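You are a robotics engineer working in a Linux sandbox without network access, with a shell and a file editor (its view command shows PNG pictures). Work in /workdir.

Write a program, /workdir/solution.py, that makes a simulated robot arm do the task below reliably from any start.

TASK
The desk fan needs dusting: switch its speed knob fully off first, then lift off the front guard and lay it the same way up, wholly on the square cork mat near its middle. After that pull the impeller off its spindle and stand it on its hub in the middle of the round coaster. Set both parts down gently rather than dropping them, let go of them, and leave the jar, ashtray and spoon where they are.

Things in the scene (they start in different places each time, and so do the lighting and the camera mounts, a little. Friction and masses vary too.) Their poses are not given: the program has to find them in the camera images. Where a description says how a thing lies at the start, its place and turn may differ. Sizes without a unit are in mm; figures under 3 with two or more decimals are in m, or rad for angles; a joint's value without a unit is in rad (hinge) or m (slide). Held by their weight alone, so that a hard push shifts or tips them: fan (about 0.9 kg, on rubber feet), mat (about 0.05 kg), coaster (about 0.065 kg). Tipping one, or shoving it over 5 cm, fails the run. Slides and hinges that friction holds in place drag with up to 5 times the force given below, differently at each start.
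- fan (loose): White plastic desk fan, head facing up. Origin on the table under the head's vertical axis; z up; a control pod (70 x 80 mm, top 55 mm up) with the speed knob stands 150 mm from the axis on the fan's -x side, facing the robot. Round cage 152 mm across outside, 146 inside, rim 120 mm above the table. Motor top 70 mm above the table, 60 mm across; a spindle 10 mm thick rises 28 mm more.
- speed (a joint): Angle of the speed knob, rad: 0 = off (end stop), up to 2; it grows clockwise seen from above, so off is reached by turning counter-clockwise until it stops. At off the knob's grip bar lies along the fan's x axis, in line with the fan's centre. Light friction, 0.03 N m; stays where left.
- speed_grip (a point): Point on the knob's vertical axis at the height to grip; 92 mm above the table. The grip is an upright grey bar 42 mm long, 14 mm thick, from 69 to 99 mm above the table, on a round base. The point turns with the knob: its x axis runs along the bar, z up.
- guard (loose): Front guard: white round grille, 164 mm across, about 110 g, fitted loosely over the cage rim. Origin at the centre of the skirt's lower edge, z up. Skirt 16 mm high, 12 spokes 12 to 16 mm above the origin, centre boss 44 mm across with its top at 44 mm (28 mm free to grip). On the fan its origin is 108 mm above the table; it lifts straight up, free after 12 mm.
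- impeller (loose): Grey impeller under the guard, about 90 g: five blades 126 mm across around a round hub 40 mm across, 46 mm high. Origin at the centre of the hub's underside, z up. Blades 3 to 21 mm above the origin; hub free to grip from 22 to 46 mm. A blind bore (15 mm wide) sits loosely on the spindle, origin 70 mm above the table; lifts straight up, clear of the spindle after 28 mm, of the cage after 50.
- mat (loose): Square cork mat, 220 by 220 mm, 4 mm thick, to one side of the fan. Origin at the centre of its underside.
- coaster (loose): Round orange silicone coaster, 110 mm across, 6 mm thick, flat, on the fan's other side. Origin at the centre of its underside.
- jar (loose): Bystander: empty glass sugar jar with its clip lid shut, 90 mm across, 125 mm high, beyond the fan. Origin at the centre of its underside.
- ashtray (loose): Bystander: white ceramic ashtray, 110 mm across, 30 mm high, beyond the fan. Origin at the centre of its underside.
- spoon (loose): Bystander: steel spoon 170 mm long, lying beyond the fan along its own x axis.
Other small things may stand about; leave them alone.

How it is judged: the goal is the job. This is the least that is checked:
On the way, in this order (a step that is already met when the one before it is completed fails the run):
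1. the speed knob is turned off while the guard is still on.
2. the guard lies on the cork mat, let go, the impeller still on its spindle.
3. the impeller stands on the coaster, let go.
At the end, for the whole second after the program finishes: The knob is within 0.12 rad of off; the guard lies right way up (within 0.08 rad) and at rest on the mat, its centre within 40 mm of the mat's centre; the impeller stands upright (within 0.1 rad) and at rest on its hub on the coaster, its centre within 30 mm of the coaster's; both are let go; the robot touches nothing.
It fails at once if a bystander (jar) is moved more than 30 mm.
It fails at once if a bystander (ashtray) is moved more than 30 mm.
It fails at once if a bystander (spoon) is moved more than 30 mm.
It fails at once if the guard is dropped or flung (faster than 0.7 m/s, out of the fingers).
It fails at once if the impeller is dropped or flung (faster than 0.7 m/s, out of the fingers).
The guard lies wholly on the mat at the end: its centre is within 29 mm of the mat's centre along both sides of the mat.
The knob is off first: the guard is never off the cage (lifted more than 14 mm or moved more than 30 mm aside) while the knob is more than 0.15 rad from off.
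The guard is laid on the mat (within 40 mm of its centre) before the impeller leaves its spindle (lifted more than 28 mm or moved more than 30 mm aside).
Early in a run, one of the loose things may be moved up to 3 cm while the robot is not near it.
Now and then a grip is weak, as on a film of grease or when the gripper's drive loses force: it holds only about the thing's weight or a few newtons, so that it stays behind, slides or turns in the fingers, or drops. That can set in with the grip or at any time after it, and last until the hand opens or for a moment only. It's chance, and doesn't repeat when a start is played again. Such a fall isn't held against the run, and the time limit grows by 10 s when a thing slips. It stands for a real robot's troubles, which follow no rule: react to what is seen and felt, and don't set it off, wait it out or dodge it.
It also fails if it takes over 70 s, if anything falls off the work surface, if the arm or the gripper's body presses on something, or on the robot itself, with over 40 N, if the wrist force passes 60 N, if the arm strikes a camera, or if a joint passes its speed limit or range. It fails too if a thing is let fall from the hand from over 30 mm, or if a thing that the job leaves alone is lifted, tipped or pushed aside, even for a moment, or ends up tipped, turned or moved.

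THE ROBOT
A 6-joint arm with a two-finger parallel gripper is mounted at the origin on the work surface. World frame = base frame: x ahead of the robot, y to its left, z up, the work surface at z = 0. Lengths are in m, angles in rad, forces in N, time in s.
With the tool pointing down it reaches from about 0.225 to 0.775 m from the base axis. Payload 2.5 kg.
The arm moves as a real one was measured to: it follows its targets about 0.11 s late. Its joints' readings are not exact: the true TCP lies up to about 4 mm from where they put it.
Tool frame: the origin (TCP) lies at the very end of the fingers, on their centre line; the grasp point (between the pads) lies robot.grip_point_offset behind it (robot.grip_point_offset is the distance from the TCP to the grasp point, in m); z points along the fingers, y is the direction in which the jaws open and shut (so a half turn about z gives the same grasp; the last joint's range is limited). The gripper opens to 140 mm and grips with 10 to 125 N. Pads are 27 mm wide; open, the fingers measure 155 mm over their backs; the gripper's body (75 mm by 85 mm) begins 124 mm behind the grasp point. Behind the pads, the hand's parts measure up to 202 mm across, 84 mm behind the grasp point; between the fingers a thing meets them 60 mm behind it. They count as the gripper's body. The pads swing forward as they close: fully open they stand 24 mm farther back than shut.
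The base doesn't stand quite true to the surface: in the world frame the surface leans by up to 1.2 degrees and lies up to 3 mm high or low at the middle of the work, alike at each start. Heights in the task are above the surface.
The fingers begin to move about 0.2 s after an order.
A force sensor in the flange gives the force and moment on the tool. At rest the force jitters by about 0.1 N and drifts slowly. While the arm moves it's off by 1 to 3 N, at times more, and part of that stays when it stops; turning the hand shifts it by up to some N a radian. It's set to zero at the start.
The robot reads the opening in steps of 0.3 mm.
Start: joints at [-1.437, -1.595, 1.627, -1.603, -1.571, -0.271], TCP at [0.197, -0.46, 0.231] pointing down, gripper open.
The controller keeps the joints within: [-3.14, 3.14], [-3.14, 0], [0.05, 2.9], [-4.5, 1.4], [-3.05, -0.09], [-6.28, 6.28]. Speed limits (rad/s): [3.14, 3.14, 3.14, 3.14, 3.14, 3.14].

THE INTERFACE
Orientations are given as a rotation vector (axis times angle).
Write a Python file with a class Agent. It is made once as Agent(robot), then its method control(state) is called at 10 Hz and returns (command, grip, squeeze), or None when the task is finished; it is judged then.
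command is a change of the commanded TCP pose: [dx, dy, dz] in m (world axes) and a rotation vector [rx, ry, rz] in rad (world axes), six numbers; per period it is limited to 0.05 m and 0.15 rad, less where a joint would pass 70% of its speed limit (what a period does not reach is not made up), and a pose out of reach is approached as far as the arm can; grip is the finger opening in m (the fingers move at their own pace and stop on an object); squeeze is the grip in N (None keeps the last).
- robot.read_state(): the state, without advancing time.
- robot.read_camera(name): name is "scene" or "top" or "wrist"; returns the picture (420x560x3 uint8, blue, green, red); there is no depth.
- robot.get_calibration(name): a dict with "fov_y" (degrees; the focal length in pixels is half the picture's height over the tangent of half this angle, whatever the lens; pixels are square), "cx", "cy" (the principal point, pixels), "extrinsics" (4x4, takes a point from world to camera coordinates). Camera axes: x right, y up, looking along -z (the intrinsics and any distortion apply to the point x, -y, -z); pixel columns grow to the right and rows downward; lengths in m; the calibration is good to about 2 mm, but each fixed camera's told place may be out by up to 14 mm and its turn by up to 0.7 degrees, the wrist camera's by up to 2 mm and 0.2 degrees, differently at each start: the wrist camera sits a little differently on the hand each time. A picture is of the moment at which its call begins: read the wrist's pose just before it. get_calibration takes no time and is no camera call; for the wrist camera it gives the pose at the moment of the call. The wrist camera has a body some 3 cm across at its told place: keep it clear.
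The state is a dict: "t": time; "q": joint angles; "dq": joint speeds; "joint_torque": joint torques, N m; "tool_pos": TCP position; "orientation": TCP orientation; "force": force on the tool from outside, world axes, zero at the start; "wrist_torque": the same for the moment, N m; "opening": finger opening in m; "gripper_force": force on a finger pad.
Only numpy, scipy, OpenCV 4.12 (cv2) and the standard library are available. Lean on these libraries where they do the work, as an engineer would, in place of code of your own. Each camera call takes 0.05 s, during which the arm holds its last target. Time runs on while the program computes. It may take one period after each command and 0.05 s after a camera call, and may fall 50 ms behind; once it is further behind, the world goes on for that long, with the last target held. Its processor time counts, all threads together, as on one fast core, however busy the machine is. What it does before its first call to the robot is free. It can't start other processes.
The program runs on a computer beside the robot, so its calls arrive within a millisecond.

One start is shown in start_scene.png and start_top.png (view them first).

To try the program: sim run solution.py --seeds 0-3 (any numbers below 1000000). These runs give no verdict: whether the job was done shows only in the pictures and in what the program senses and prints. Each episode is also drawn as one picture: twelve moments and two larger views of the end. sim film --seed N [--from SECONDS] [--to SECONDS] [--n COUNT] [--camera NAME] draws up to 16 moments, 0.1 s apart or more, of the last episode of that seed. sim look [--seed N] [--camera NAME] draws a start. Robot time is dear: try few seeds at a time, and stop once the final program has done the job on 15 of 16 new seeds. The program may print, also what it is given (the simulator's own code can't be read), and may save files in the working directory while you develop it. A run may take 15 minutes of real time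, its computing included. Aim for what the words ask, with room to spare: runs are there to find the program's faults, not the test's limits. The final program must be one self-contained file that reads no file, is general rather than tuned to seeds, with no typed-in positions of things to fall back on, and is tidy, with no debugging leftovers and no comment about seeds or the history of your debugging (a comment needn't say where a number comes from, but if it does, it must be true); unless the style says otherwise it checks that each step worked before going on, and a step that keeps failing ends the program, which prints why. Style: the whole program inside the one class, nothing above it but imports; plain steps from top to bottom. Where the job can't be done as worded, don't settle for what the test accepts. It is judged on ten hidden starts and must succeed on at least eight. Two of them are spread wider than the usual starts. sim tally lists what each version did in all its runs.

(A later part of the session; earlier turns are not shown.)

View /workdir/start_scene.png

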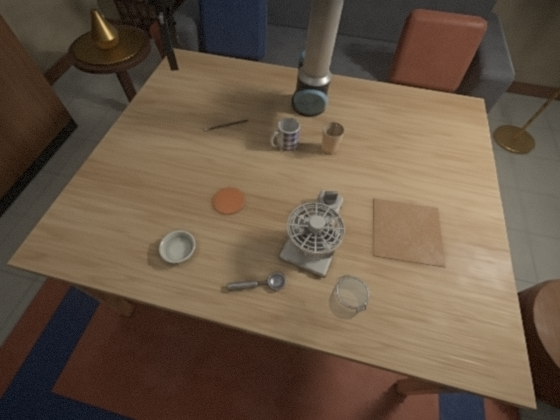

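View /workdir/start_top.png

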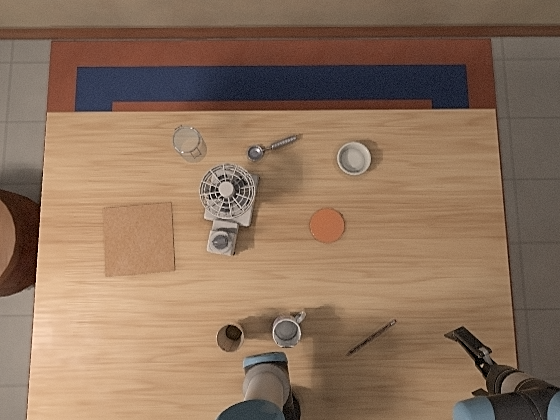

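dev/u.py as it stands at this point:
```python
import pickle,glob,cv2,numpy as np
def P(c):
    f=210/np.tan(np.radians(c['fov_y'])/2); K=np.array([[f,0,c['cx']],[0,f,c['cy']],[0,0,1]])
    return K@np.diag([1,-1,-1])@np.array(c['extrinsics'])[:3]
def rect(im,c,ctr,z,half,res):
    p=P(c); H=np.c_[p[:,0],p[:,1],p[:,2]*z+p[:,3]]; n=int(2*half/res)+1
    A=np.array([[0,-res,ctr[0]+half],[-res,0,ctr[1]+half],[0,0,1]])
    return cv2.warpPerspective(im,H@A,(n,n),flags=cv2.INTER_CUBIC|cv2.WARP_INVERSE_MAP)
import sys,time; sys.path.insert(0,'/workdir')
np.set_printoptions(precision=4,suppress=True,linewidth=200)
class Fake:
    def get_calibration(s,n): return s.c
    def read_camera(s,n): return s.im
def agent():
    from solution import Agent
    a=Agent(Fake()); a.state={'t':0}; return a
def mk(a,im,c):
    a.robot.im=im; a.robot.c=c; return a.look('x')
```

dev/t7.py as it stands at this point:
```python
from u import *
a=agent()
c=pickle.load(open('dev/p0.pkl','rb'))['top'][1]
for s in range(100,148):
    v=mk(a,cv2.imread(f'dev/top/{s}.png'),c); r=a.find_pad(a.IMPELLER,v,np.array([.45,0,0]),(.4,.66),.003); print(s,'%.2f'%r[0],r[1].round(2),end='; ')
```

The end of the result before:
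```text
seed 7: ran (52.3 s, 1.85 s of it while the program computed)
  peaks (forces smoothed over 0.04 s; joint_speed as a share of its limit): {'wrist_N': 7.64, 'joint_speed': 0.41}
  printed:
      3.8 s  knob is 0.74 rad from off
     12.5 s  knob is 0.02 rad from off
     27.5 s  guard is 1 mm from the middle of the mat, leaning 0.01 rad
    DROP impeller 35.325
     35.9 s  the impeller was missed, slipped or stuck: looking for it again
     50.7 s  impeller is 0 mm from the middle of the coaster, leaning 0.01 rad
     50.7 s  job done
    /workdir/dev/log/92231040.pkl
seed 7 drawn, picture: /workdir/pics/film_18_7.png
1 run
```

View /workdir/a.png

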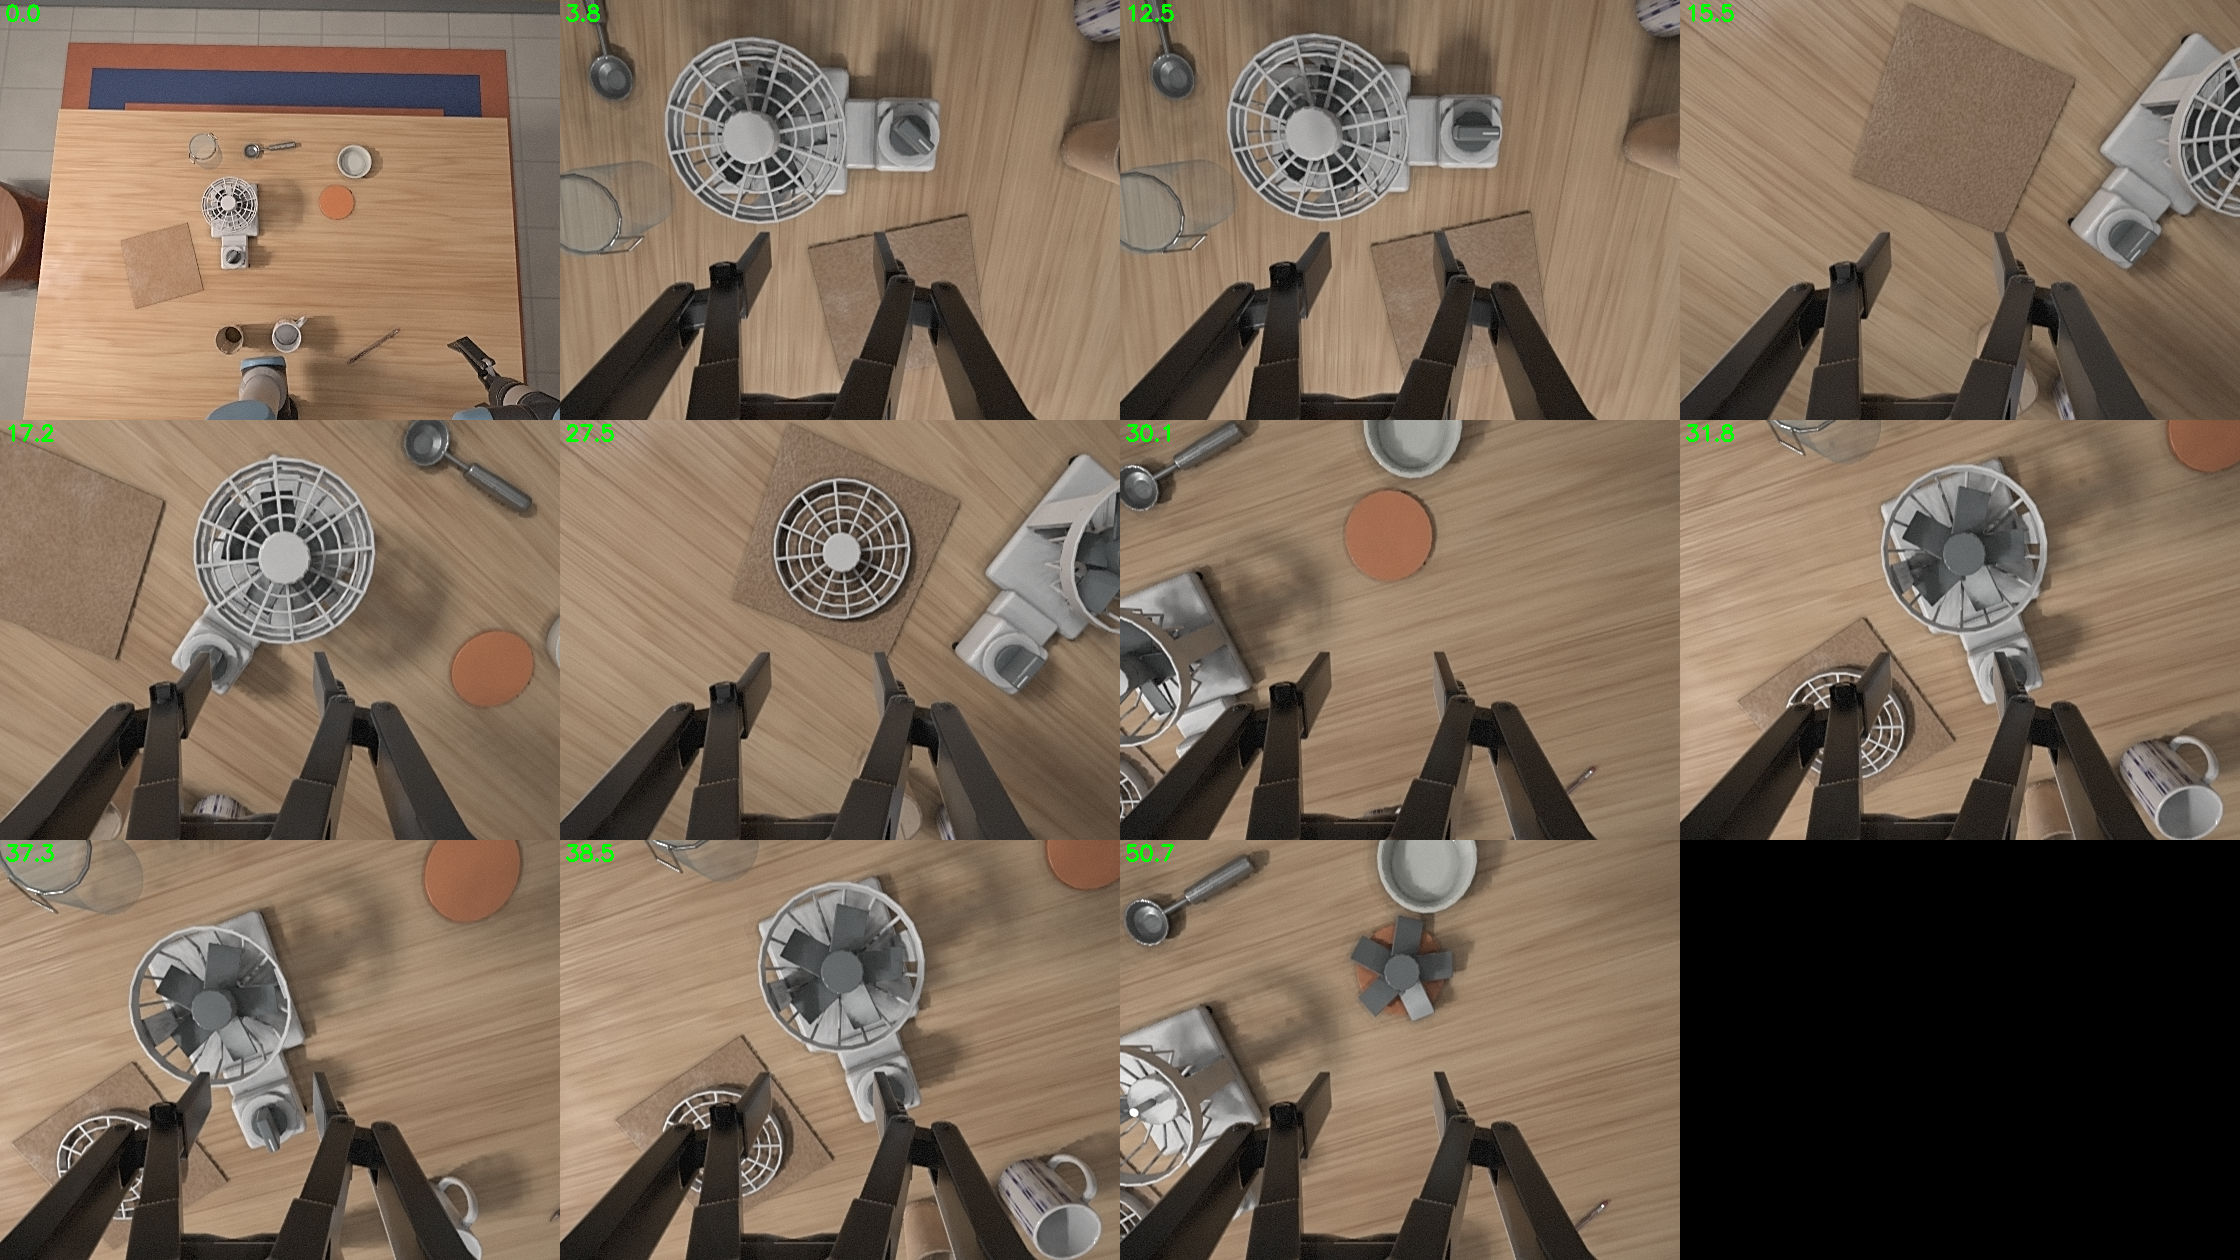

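```bash
cd /workdir; cat > dev/t12.py <<'E'
from u import *
a=agent(); c=pickle.load(open('dev/p0.pkl','rb'))['top'][1]; rows=[]; im={}
for f in sorted(glob.glob('dev/top/*')):
    i=cv2.imread(f); v=mk(a,i,c); a.survey(); ce=np.append(a.pads['coaster'],.028); p=a.rectify(v,ce,(.2,.2),.002); rim=a.circle(200)
    sc=a.match_edges(a.edge_field(p,1.),.054*rim,rim,.002)*(cv2.blur(np.float32(np.hypot(p[...,1],p[...,2])<13),(35,35))>.6)
    s,q=a.peak(sc,ce,.002); rows.append((np.linalg.norm(q-ce) if s>.45 else 1,f)); im[f]=rect(i,c,ce,.02,.2,.001)
rows.sort(); print(rows[:10]); cv2.imwrite('a.png',np.hstack([im[f] for _,f in rows[:5]]))
E
python3 dev/t12.py
```

View /workdir/a.png

```text
[(np.float64(0.1290736224021004), 'dev/top/252.png'), (np.float64(0.1377679207943562), 'dev/top/228.png'), (np.float64(0.13870832707519762), 'dev/top/269.png'), (np.float64(0.1391402170474087), 'dev/top/267.png'), (np.float64(0.14212670403551897), 'dev/top/233.png'), (np.float64(0.15370100845472678), 'dev/top/125.png'), (np.float64(0.15432433379088342), 'dev/top/223.png'), (np.float64(0.16016241756417143), 'dev/top/279.png'), (np.float64(0.16198765385053268), 'dev/top/139.png'), (np.float64(0.16368261972488102), 'dev/top/113.png')]
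```

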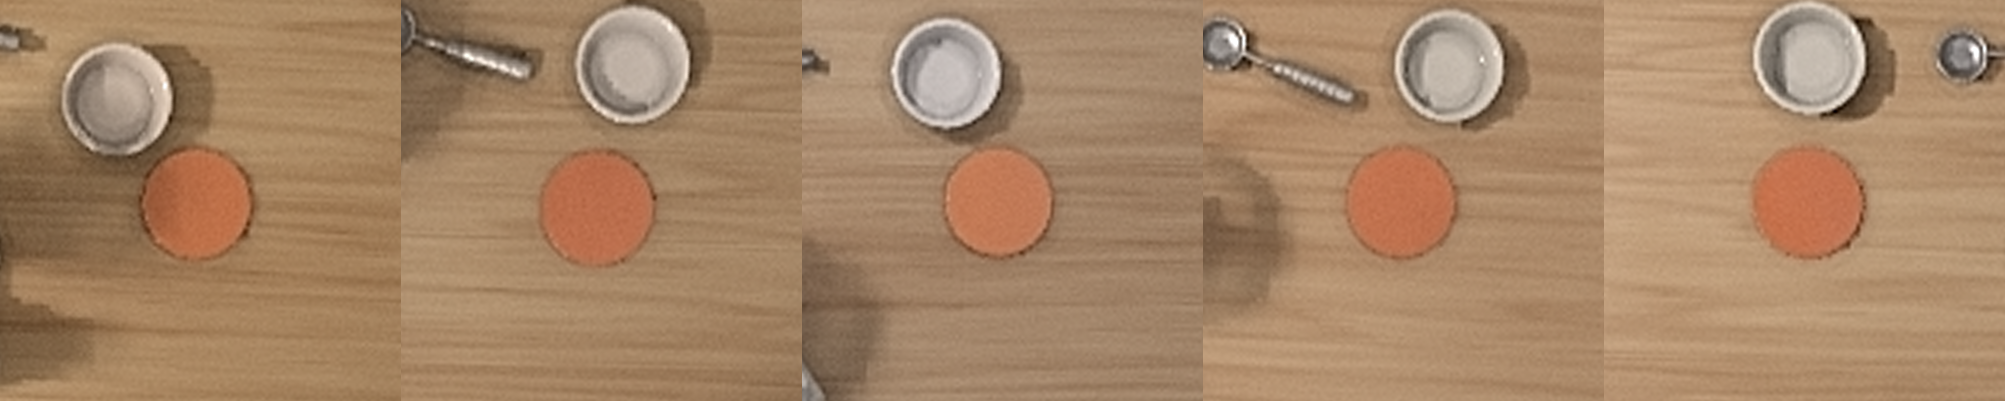

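```bash
cd /workdir; sim run solution.py --seeds 5000-5007
```

```text
seed 5000: ran (44.8 s, 1.45 s of it while the program computed)
  peaks (forces smoothed over 0.04 s; joint_speed as a share of its limit): {'wrist_N': 9.85, 'joint_speed': 0.5}
  printed:
      3.9 s  knob is 0.87 rad from off
     12.6 s  knob is 0.01 rad from off
     27.4 s  guard is 1 mm from the middle of the mat, leaning 0.02 rad
     43.2 s  impeller is 0 mm from the middle of the coaster, leaning 0.01 rad
     43.2 s  job done
seed 5001: ran (43.64 s, 1.49 s of it while the program computed)
  peaks (forces smoothed over 0.04 s; joint_speed as a share of its limit): {'wrist_N': 9.06, 'joint_speed': 0.5}
  printed:
      3.2 s  knob is 1.02 rad from off
     12.1 s  knob is -0.02 rad from off
     27.0 s  guard is 1 mm from the middle of the mat, leaning 0.02 rad
     42.1 s  impeller is 2 mm from the middle of the coaster, leaning 0.00 rad
     42.1 s  job done
seed 5002: ran (43.98 s, 1.52 s of it while the program computed)
  peaks (forces smoothed over 0.04 s; joint_speed as a share of its limit): {'wrist_N': 9.46, 'joint_speed': 0.56}
  printed:
      4.1 s  knob is 0.78 rad from off
     12.8 s  knob is -0.01 rad from off
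     27.3 s  guard is 1 mm from the middle of the mat, leaning 0.01 rad
     42.4 s  impeller is 4 mm from the middle of the coaster, leaning 0.01 rad
     42.4 s  job done
seed 5003: ran (44.08 s, 1.43 s of it while the program computed)
  peaks (forces smoothed over 0.04 s; joint_speed as a share of its limit): {'wrist_N': 10.66, 'joint_speed': 0.55}
  printed:
      3.6 s  knob is 1.04 rad from off
     12.6 s  knob is 0.02 rad from off
     27.1 s  guard is 0 mm from the middle of the mat, leaning 0.01 rad
     42.5 s  impeller is 0 mm from the middle of the coaster, leaning 0.02 rad
     42.5 s  job done
seed 5004: ran (43.68 s, 1.43 s of it while the program computed)
  peaks (forces smoothed over 0.04 s; joint_speed as a share of its limit): {'wrist_N': 6.0, 'joint_speed': 0.59}
  printed:
      3.4 s  knob is 0.65 rad from off
     11.9 s  knob is -0.02 rad from off
     26.8 s  guard is 1 mm from the middle of the mat, leaning 0.01 rad
     42.1 s  impeller is 2 mm from the middle of the coaster, leaning 0.00 rad
     42.1 s  job done
seed 5005: ran (44.41 s, 1.46 s of it while the program computed)
  peaks (forces smoothed over 0.04 s; joint_speed as a share of its limit): {'wrist_N': 7.79, 'joint_speed': 0.43}
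  printed:
      3.1 s  knob is 0.63 rad from off
     11.8 s  knob is 0.00 rad from off
     27.1 s  guard is 1 mm from the middle of the mat, leaning 0.00 rad
     42.9 s  impeller is 1 mm from the middle of the coaster, leaning 0.02 rad
     42.9 s  job done
seed 5006: ran (44.6 s, 1.45 s of it while the program computed)
  peaks (forces smoothed over 0.04 s; joint_speed as a share of its limit): {'wrist_N': 13.26, 'joint_speed': 0.49}
  printed:
      3.0 s  knob is 1.05 rad from off
     11.9 s  knob is 0.00 rad from off
     27.2 s  guard is 0 mm from the middle of the mat, leaning 0.00 rad
     43.0 s  impeller is 0 mm from the middle of the coaster, leaning 0.00 rad
     43.0 s  job done
seed 5007: ran (43.01 s, 1.46 s of it while the program computed)
  peaks (forces smoothed over 0.04 s; joint_speed as a share of its limit): {'wrist_N': 7.22, 'joint_speed': 0.5}
  printed:
      3.0 s  knob is 1.11 rad from off
     12.1 s  knob is 0.01 rad from off
     26.2 s  guard is 3 mm from the middle of the mat, leaning 0.02 rad
     41.5 s  impeller is 2 mm from the middle of the coaster, leaning 0.02 rad
     41.5 s  job done
seed 5000 drawn, picture: /workdir/pics/film_26_5000.png
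seed 5001 drawn, picture: /workdir/pics/film_26_5001.png
seed 5002 drawn, picture: /workdir/pics/film_26_5002.png
seed 5003 drawn, picture: /workdir/pics/film_26_5003.png
seed 5004 drawn, picture: /workdir/pics/film_26_5004.png
seed 5005 drawn, picture: /workdir/pics/film_26_5005.png
seed 5006 drawn, picture: /workdir/pics/film_26_5006.png
seed 5007 drawn, picture: /workdir/pics/film_26_5007.png
8 run
```

```bash
cd /workdir; sim run solution.py --seeds 5008-5015 | grep -v drawn; python3 - <<'E'
import cv2,glob,numpy as np
fs=sorted(glob.glob('pics/film_*_50[01]?.png'),key=lambda f:f[-8:]); print(len(fs))
ims=[]
for f in fs:
    i=cv2.imread(f); e=np.hstack([cv2.resize(i[:225,:300],(400,300)),cv2.resize(i[450:675,900:],(400,300)),cv2.resize(i[675:,:600],(400,300))]); cv2.putText(e,f[-8:-4],(150,25),0,.8,(0,255,0),2); ims.append(e)
for n,k in (('a',0),('b',8)): cv2.imwrite(n+'.png',np.vstack([np.hstack(ims[j:j+2]) for j in range(k,k+8,2)]))
E
```

View /workdir/a.png

View /workdir/b.png

```text
seed 5008: ran (44.13 s, 1.48 s of it while the program computed)
  peaks (forces smoothed over 0.04 s; joint_speed as a share of its limit): {'wrist_N': 4.84, 'joint_speed': 0.41}
  printed:
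      3.5 s  knob is 0.76 rad from off
     12.1 s  knob is 0.00 rad from off
     27.1 s  guard is 2 mm from the middle of the mat, leaning 0.01 rad
     42.6 s  impeller is 2 mm from the middle of the coaster, leaning 0.01 rad
     42.6 s  job done
seed 5009: ran (44.11 s, 1.46 s of it while the program computed)
  peaks (forces smoothed over 0.04 s; joint_speed as a share of its limit): {'wrist_N': 7.25, 'joint_speed': 0.46}
  printed:
      3.5 s  knob is 0.93 rad from off
     12.3 s  knob is -0.01 rad from off
     27.4 s  guard is 1 mm from the middle of the mat, leaning 0.01 rad
     42.6 s  impeller is 2 mm from the middle of the coaster, leaning 0.00 rad
     42.6 s  job done
seed 5010: ran (45.32 s, 1.47 s of it while the program computed)
  peaks (forces smoothed over 0.04 s; joint_speed as a share of its limit): {'wrist_N': 13.36, 'joint_speed': 0.41}
  printed:
      3.6 s  knob is 0.69 rad from off
     12.1 s  knob is -0.03 rad from off
     27.8 s  guard is 0 mm from the middle of the mat, leaning 0.01 rad
     43.8 s  impeller is 1 mm from the middle of the coaster, leaning 0.02 rad
     43.8 s  job done
seed 5011: ran (45.61 s, 1.46 s of it while the program computed)
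  peaks (forces smoothed over 0.04 s; joint_speed as a share of its limit): {'wrist_N': 11.19, 'joint_speed': 0.4}
  printed:
      3.7 s  knob is 1.12 rad from off
     12.8 s  knob is -0.01 rad from off
     28.7 s  guard is 1 mm from the middle of the mat, leaning 0.01 rad
     44.1 s  impeller is 1 mm from the middle of the coaster, leaning 0.01 rad
     44.1 s  job done
seed 5012: ran (45.82 s, 1.47 s of it while the program computed)
  peaks (forces smoothed over 0.04 s; joint_speed as a share of its limit): {'wrist_N': 11.44, 'joint_speed': 0.4}
  printed:
      3.8 s  knob is 0.67 rad from off
     12.5 s  knob is -0.04 rad from off
     27.6 s  guard is 2 mm from the middle of the mat, leaning 0.00 rad
     44.3 s  impeller is 0 mm from the middle of the coaster, leaning 0.01 rad
     44.3 s  job done
seed 5013: ran (44.8 s, 1.45 s of it while the program computed)
  peaks (forces smoothed over 0.04 s; joint_speed as a share of its limit): {'wrist_N': 13.71, 'joint_speed': 0.44}
  printed:
      3.3 s  knob is 0.79 rad from off
     12.1 s  knob is -0.01 rad from off
     27.2 s  guard is 3 mm from the middle of the mat, leaning 0.01 rad
     43.2 s  impeller is 2 mm from the middle of the coaster, leaning 0.02 rad
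     43.2 s  job done
seed 5014: ran (43.18 s, 1.43 s of it while the program computed)
  peaks (forces smoothed over 0.04 s; joint_speed as a share of its limit): {'wrist_N': 13.36, 'joint_speed': 0.56}
  printed:
      3.2 s  knob is 0.60 rad from off
     11.9 s  knob is -0.01 rad from off
     27.0 s  guard is 1 mm from the middle of the mat, leaning 0.02 rad
     41.6 s  impeller is 2 mm from the middle of the coaster, leaning 0.02 rad
     41.6 s  job done
seed 5015: ran (42.78 s, 1.43 s of it while the program computed)
  peaks (forces smoothed over 0.04 s; joint_speed as a share of its limit): {'wrist_N': 10.08, 'joint_speed': 0.51}
  printed:
      3.3 s  knob is 0.70 rad from off
     12.0 s  knob is -0.01 rad from off
     25.9 s  guard is 3 mm from the middle of the mat, leaning 0.00 rad
     41.2 s  impeller is 1 mm from the middle of the coaster, leaning 0.01 rad
     41.2 s  job done
8 run
16
```

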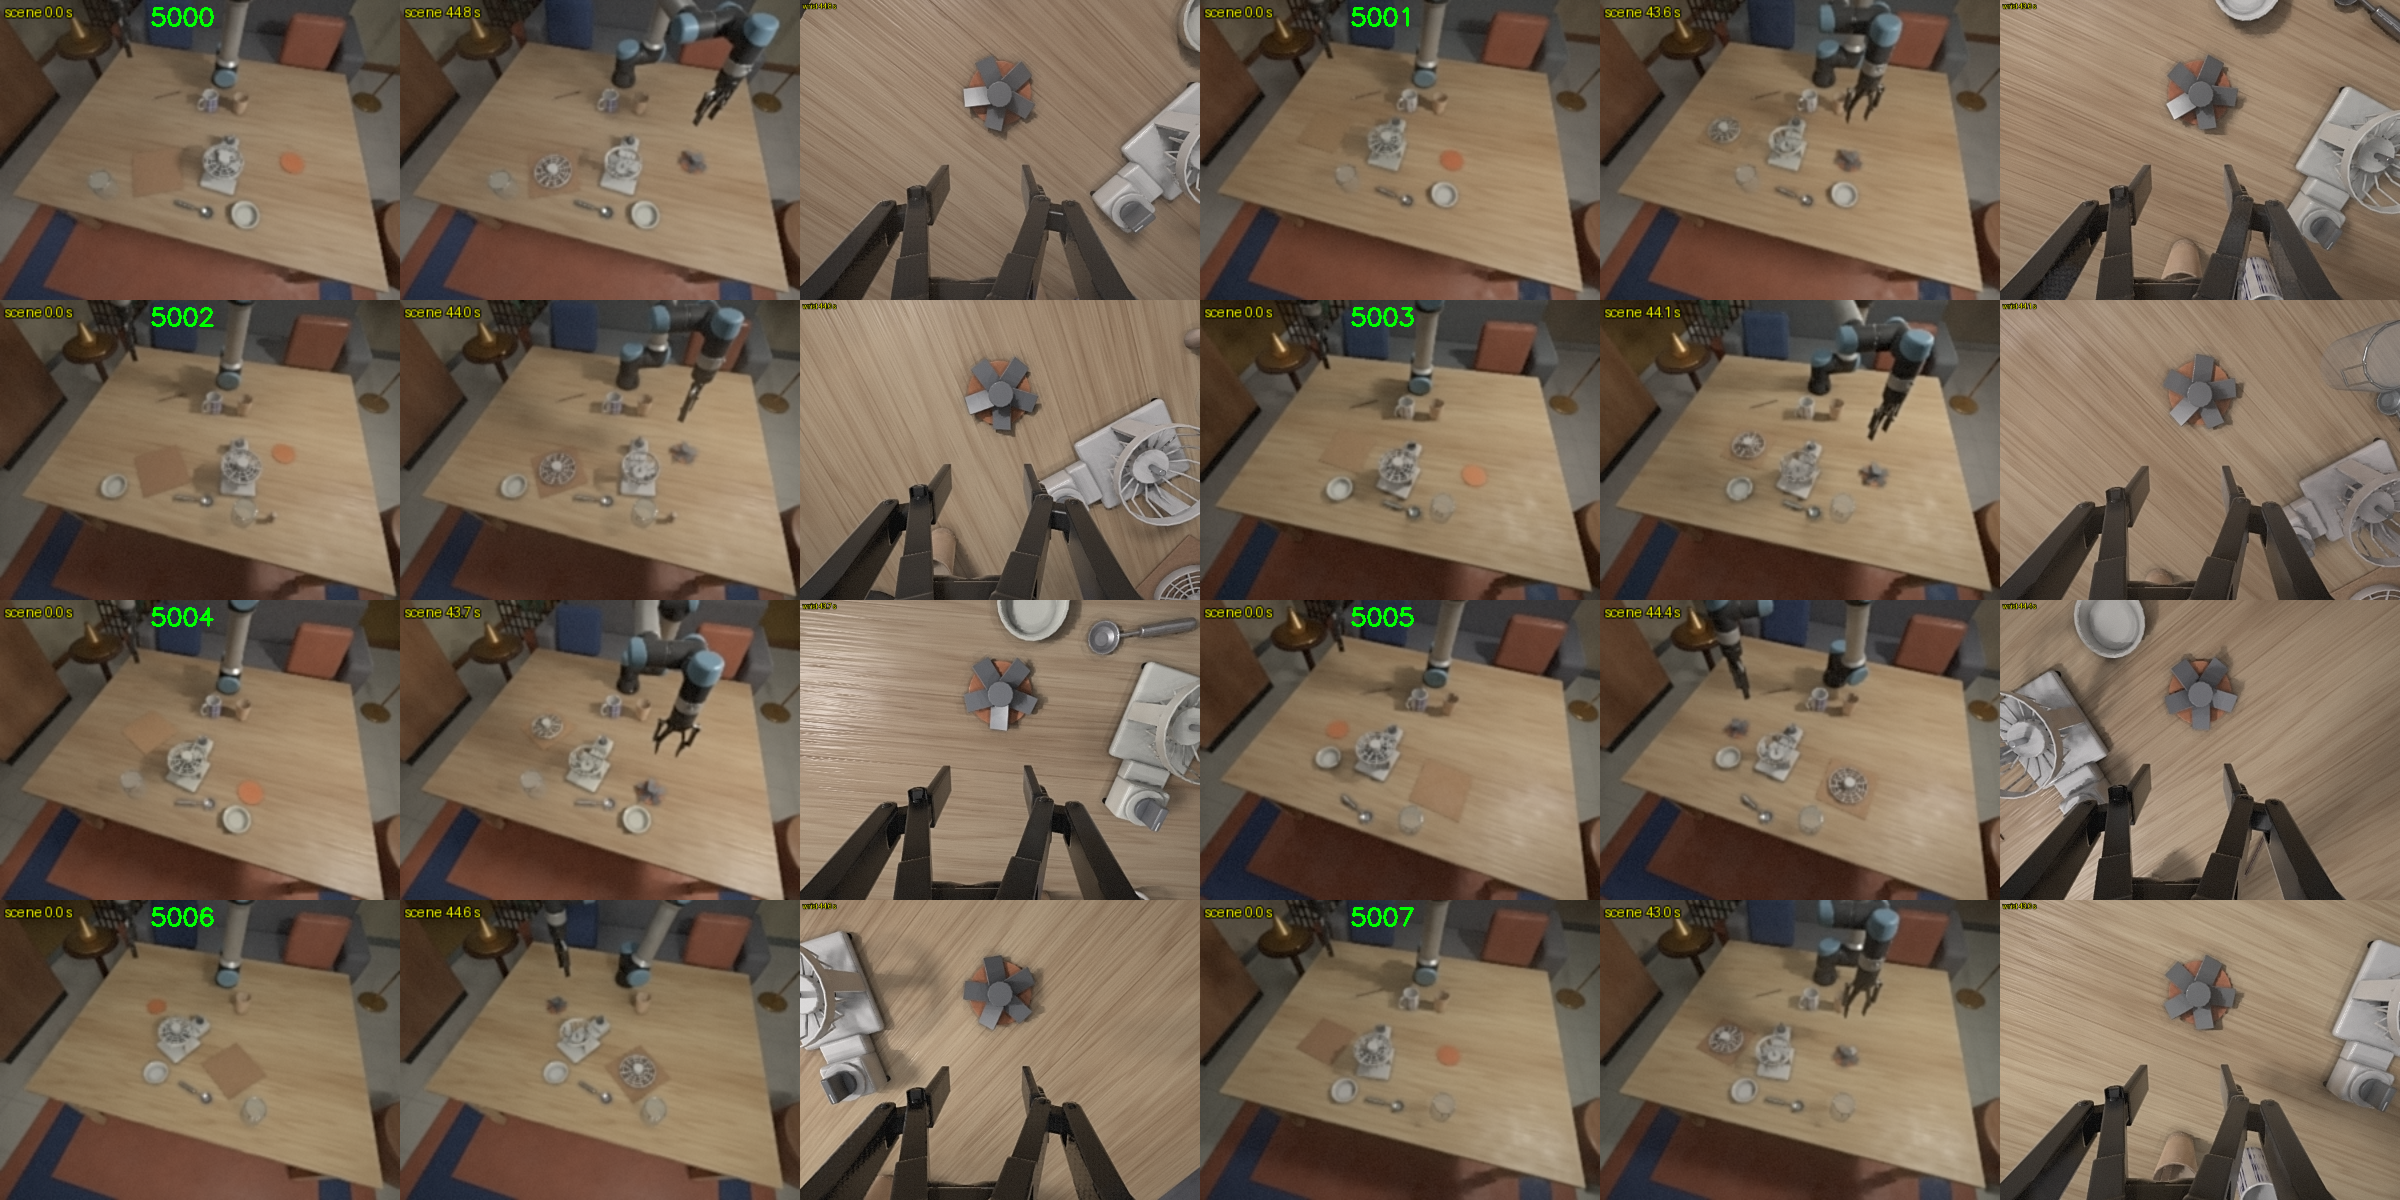

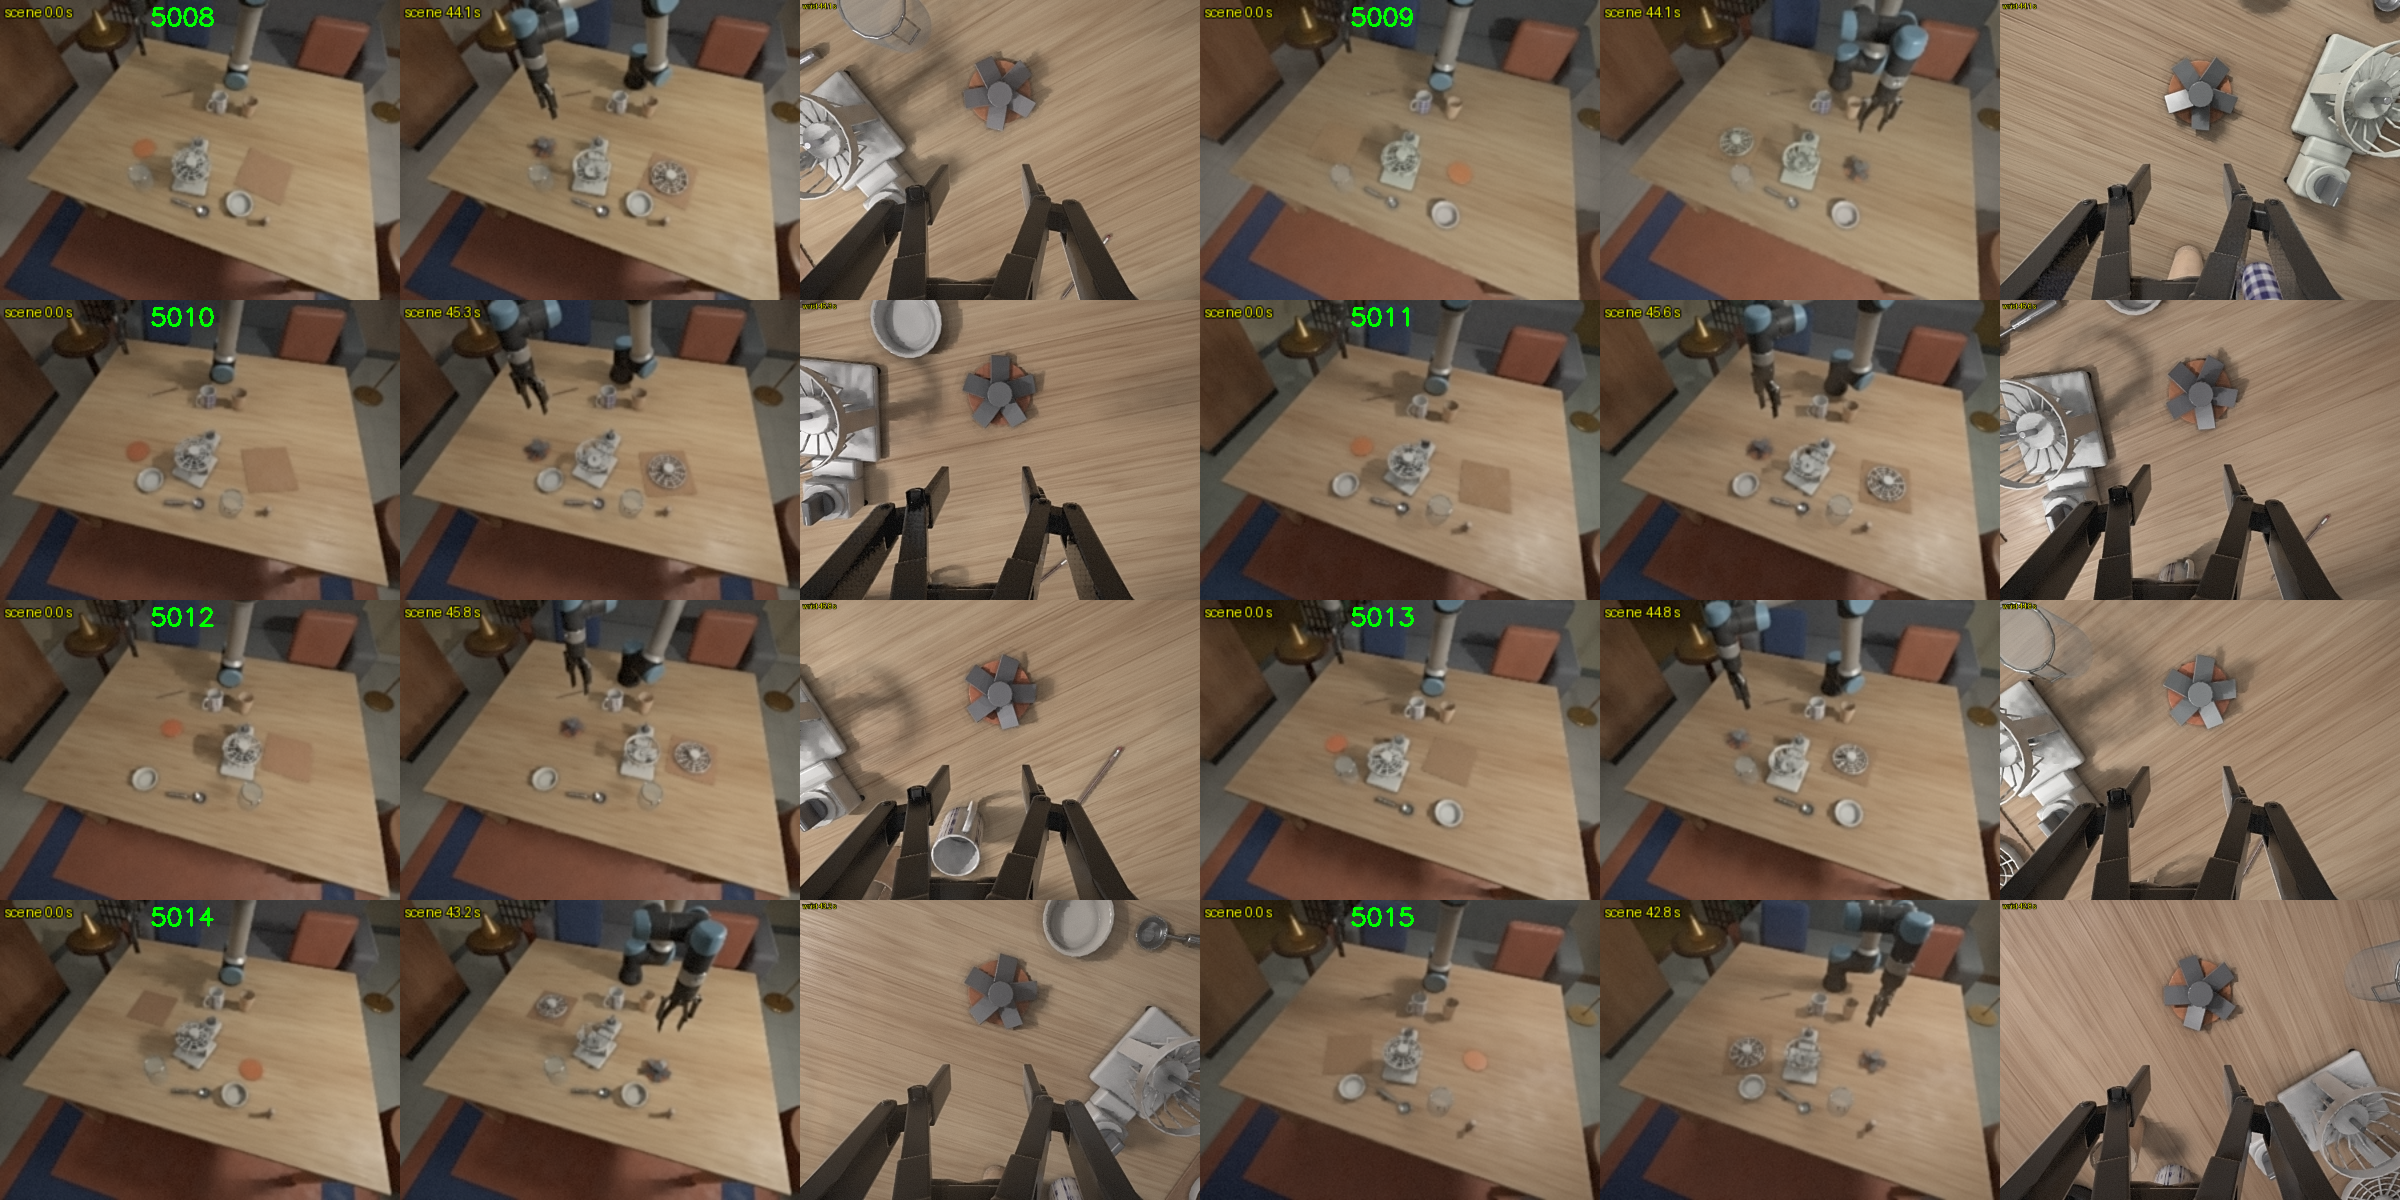

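```bash
cd /workdir; sim tally; grep -nE "pickle|open\(|seed|self\.last|debug" solution.py; python3 -m pyflakes solution.py 2>&1 | head -3; wc -l solution.py; sed -n 1,12p solution.py; rm -f a.png b.png
```

```text
version 1, dev/p0.py: 1 runs, on seeds 1; peak wrist force 0 N, highest fall 0 mm, largest shift of a thing to be left alone 0 mm
version 2, dev/p1.py: 2 runs, on seeds 1-2; peak wrist force 2 N, highest fall 0 mm, largest shift of a thing to be left alone 0 mm
version 3, dev/dbg.py: 2 runs, on seeds 1-2; peak wrist force 20 N, highest fall 0 mm, largest shift of a thing to be left alone 0 mm
version 4, dev/dbg.py: 1 runs, on seeds 3; peak wrist force 10 N, highest fall 100 mm, largest shift of a thing to be left alone 0 mm
version 5, dev/dbg.py: 6 runs, on seeds 102-103,108-111; peak wrist force 14 N, highest fall 12 mm, largest shift of a thing to be left alone 0 mm
version 6, dev/dbg.py: 1 runs, on seeds 4; peak wrist force 15 N, highest fall 32 mm, largest shift of a thing to be left alone 0 mm
version 7, dev/dbg.py: 1 runs, on seeds 5; peak wrist force 7 N, highest fall 28 mm, largest shift of a thing to be left alone 0 mm
version 8, dev/dbg.py: 1 runs, on seeds 6; peak wrist force 12 N, highest fall 124 mm, largest shift of a thing to be left alone 0 mm
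version 9, dev/dbg.py: 1 runs, on seeds 3; peak wrist force 10 N, highest fall 112 mm, largest shift of a thing to be left alone 0 mm
version 10, dev/dbg.py: 1 runs, on seeds 7; peak wrist force 7 N, highest fall 18 mm, largest shift of a thing to be left alone 0 mm
version 11, dev/dbg.py: 1 runs, on seeds 7; peak wrist force 8 N, highest fall 40 mm, largest shift of a thing to be left alone 0 mm
version 12, solution.py as it stands: 16 runs, on seeds 5000-5015; peak wrist force 14 N, highest fall 0 mm, largest shift of a thing to be left alone 0 mm
565 solution.py
import cv2
import numpy as np
from scipy.ndimage import gaussian_filter1d, map_coordinates
from scipy.optimize import least_squares
from scipy.spatial.transform import Rotation


class Agent:
    """Switches the fan off, lays its guard on the mat and stands its impeller on the coaster.

    The top camera gives the rough layout; the wrist camera measures each thing just before it is
    handled and checks the result. Steps are generators that yield one motion command per period.
```

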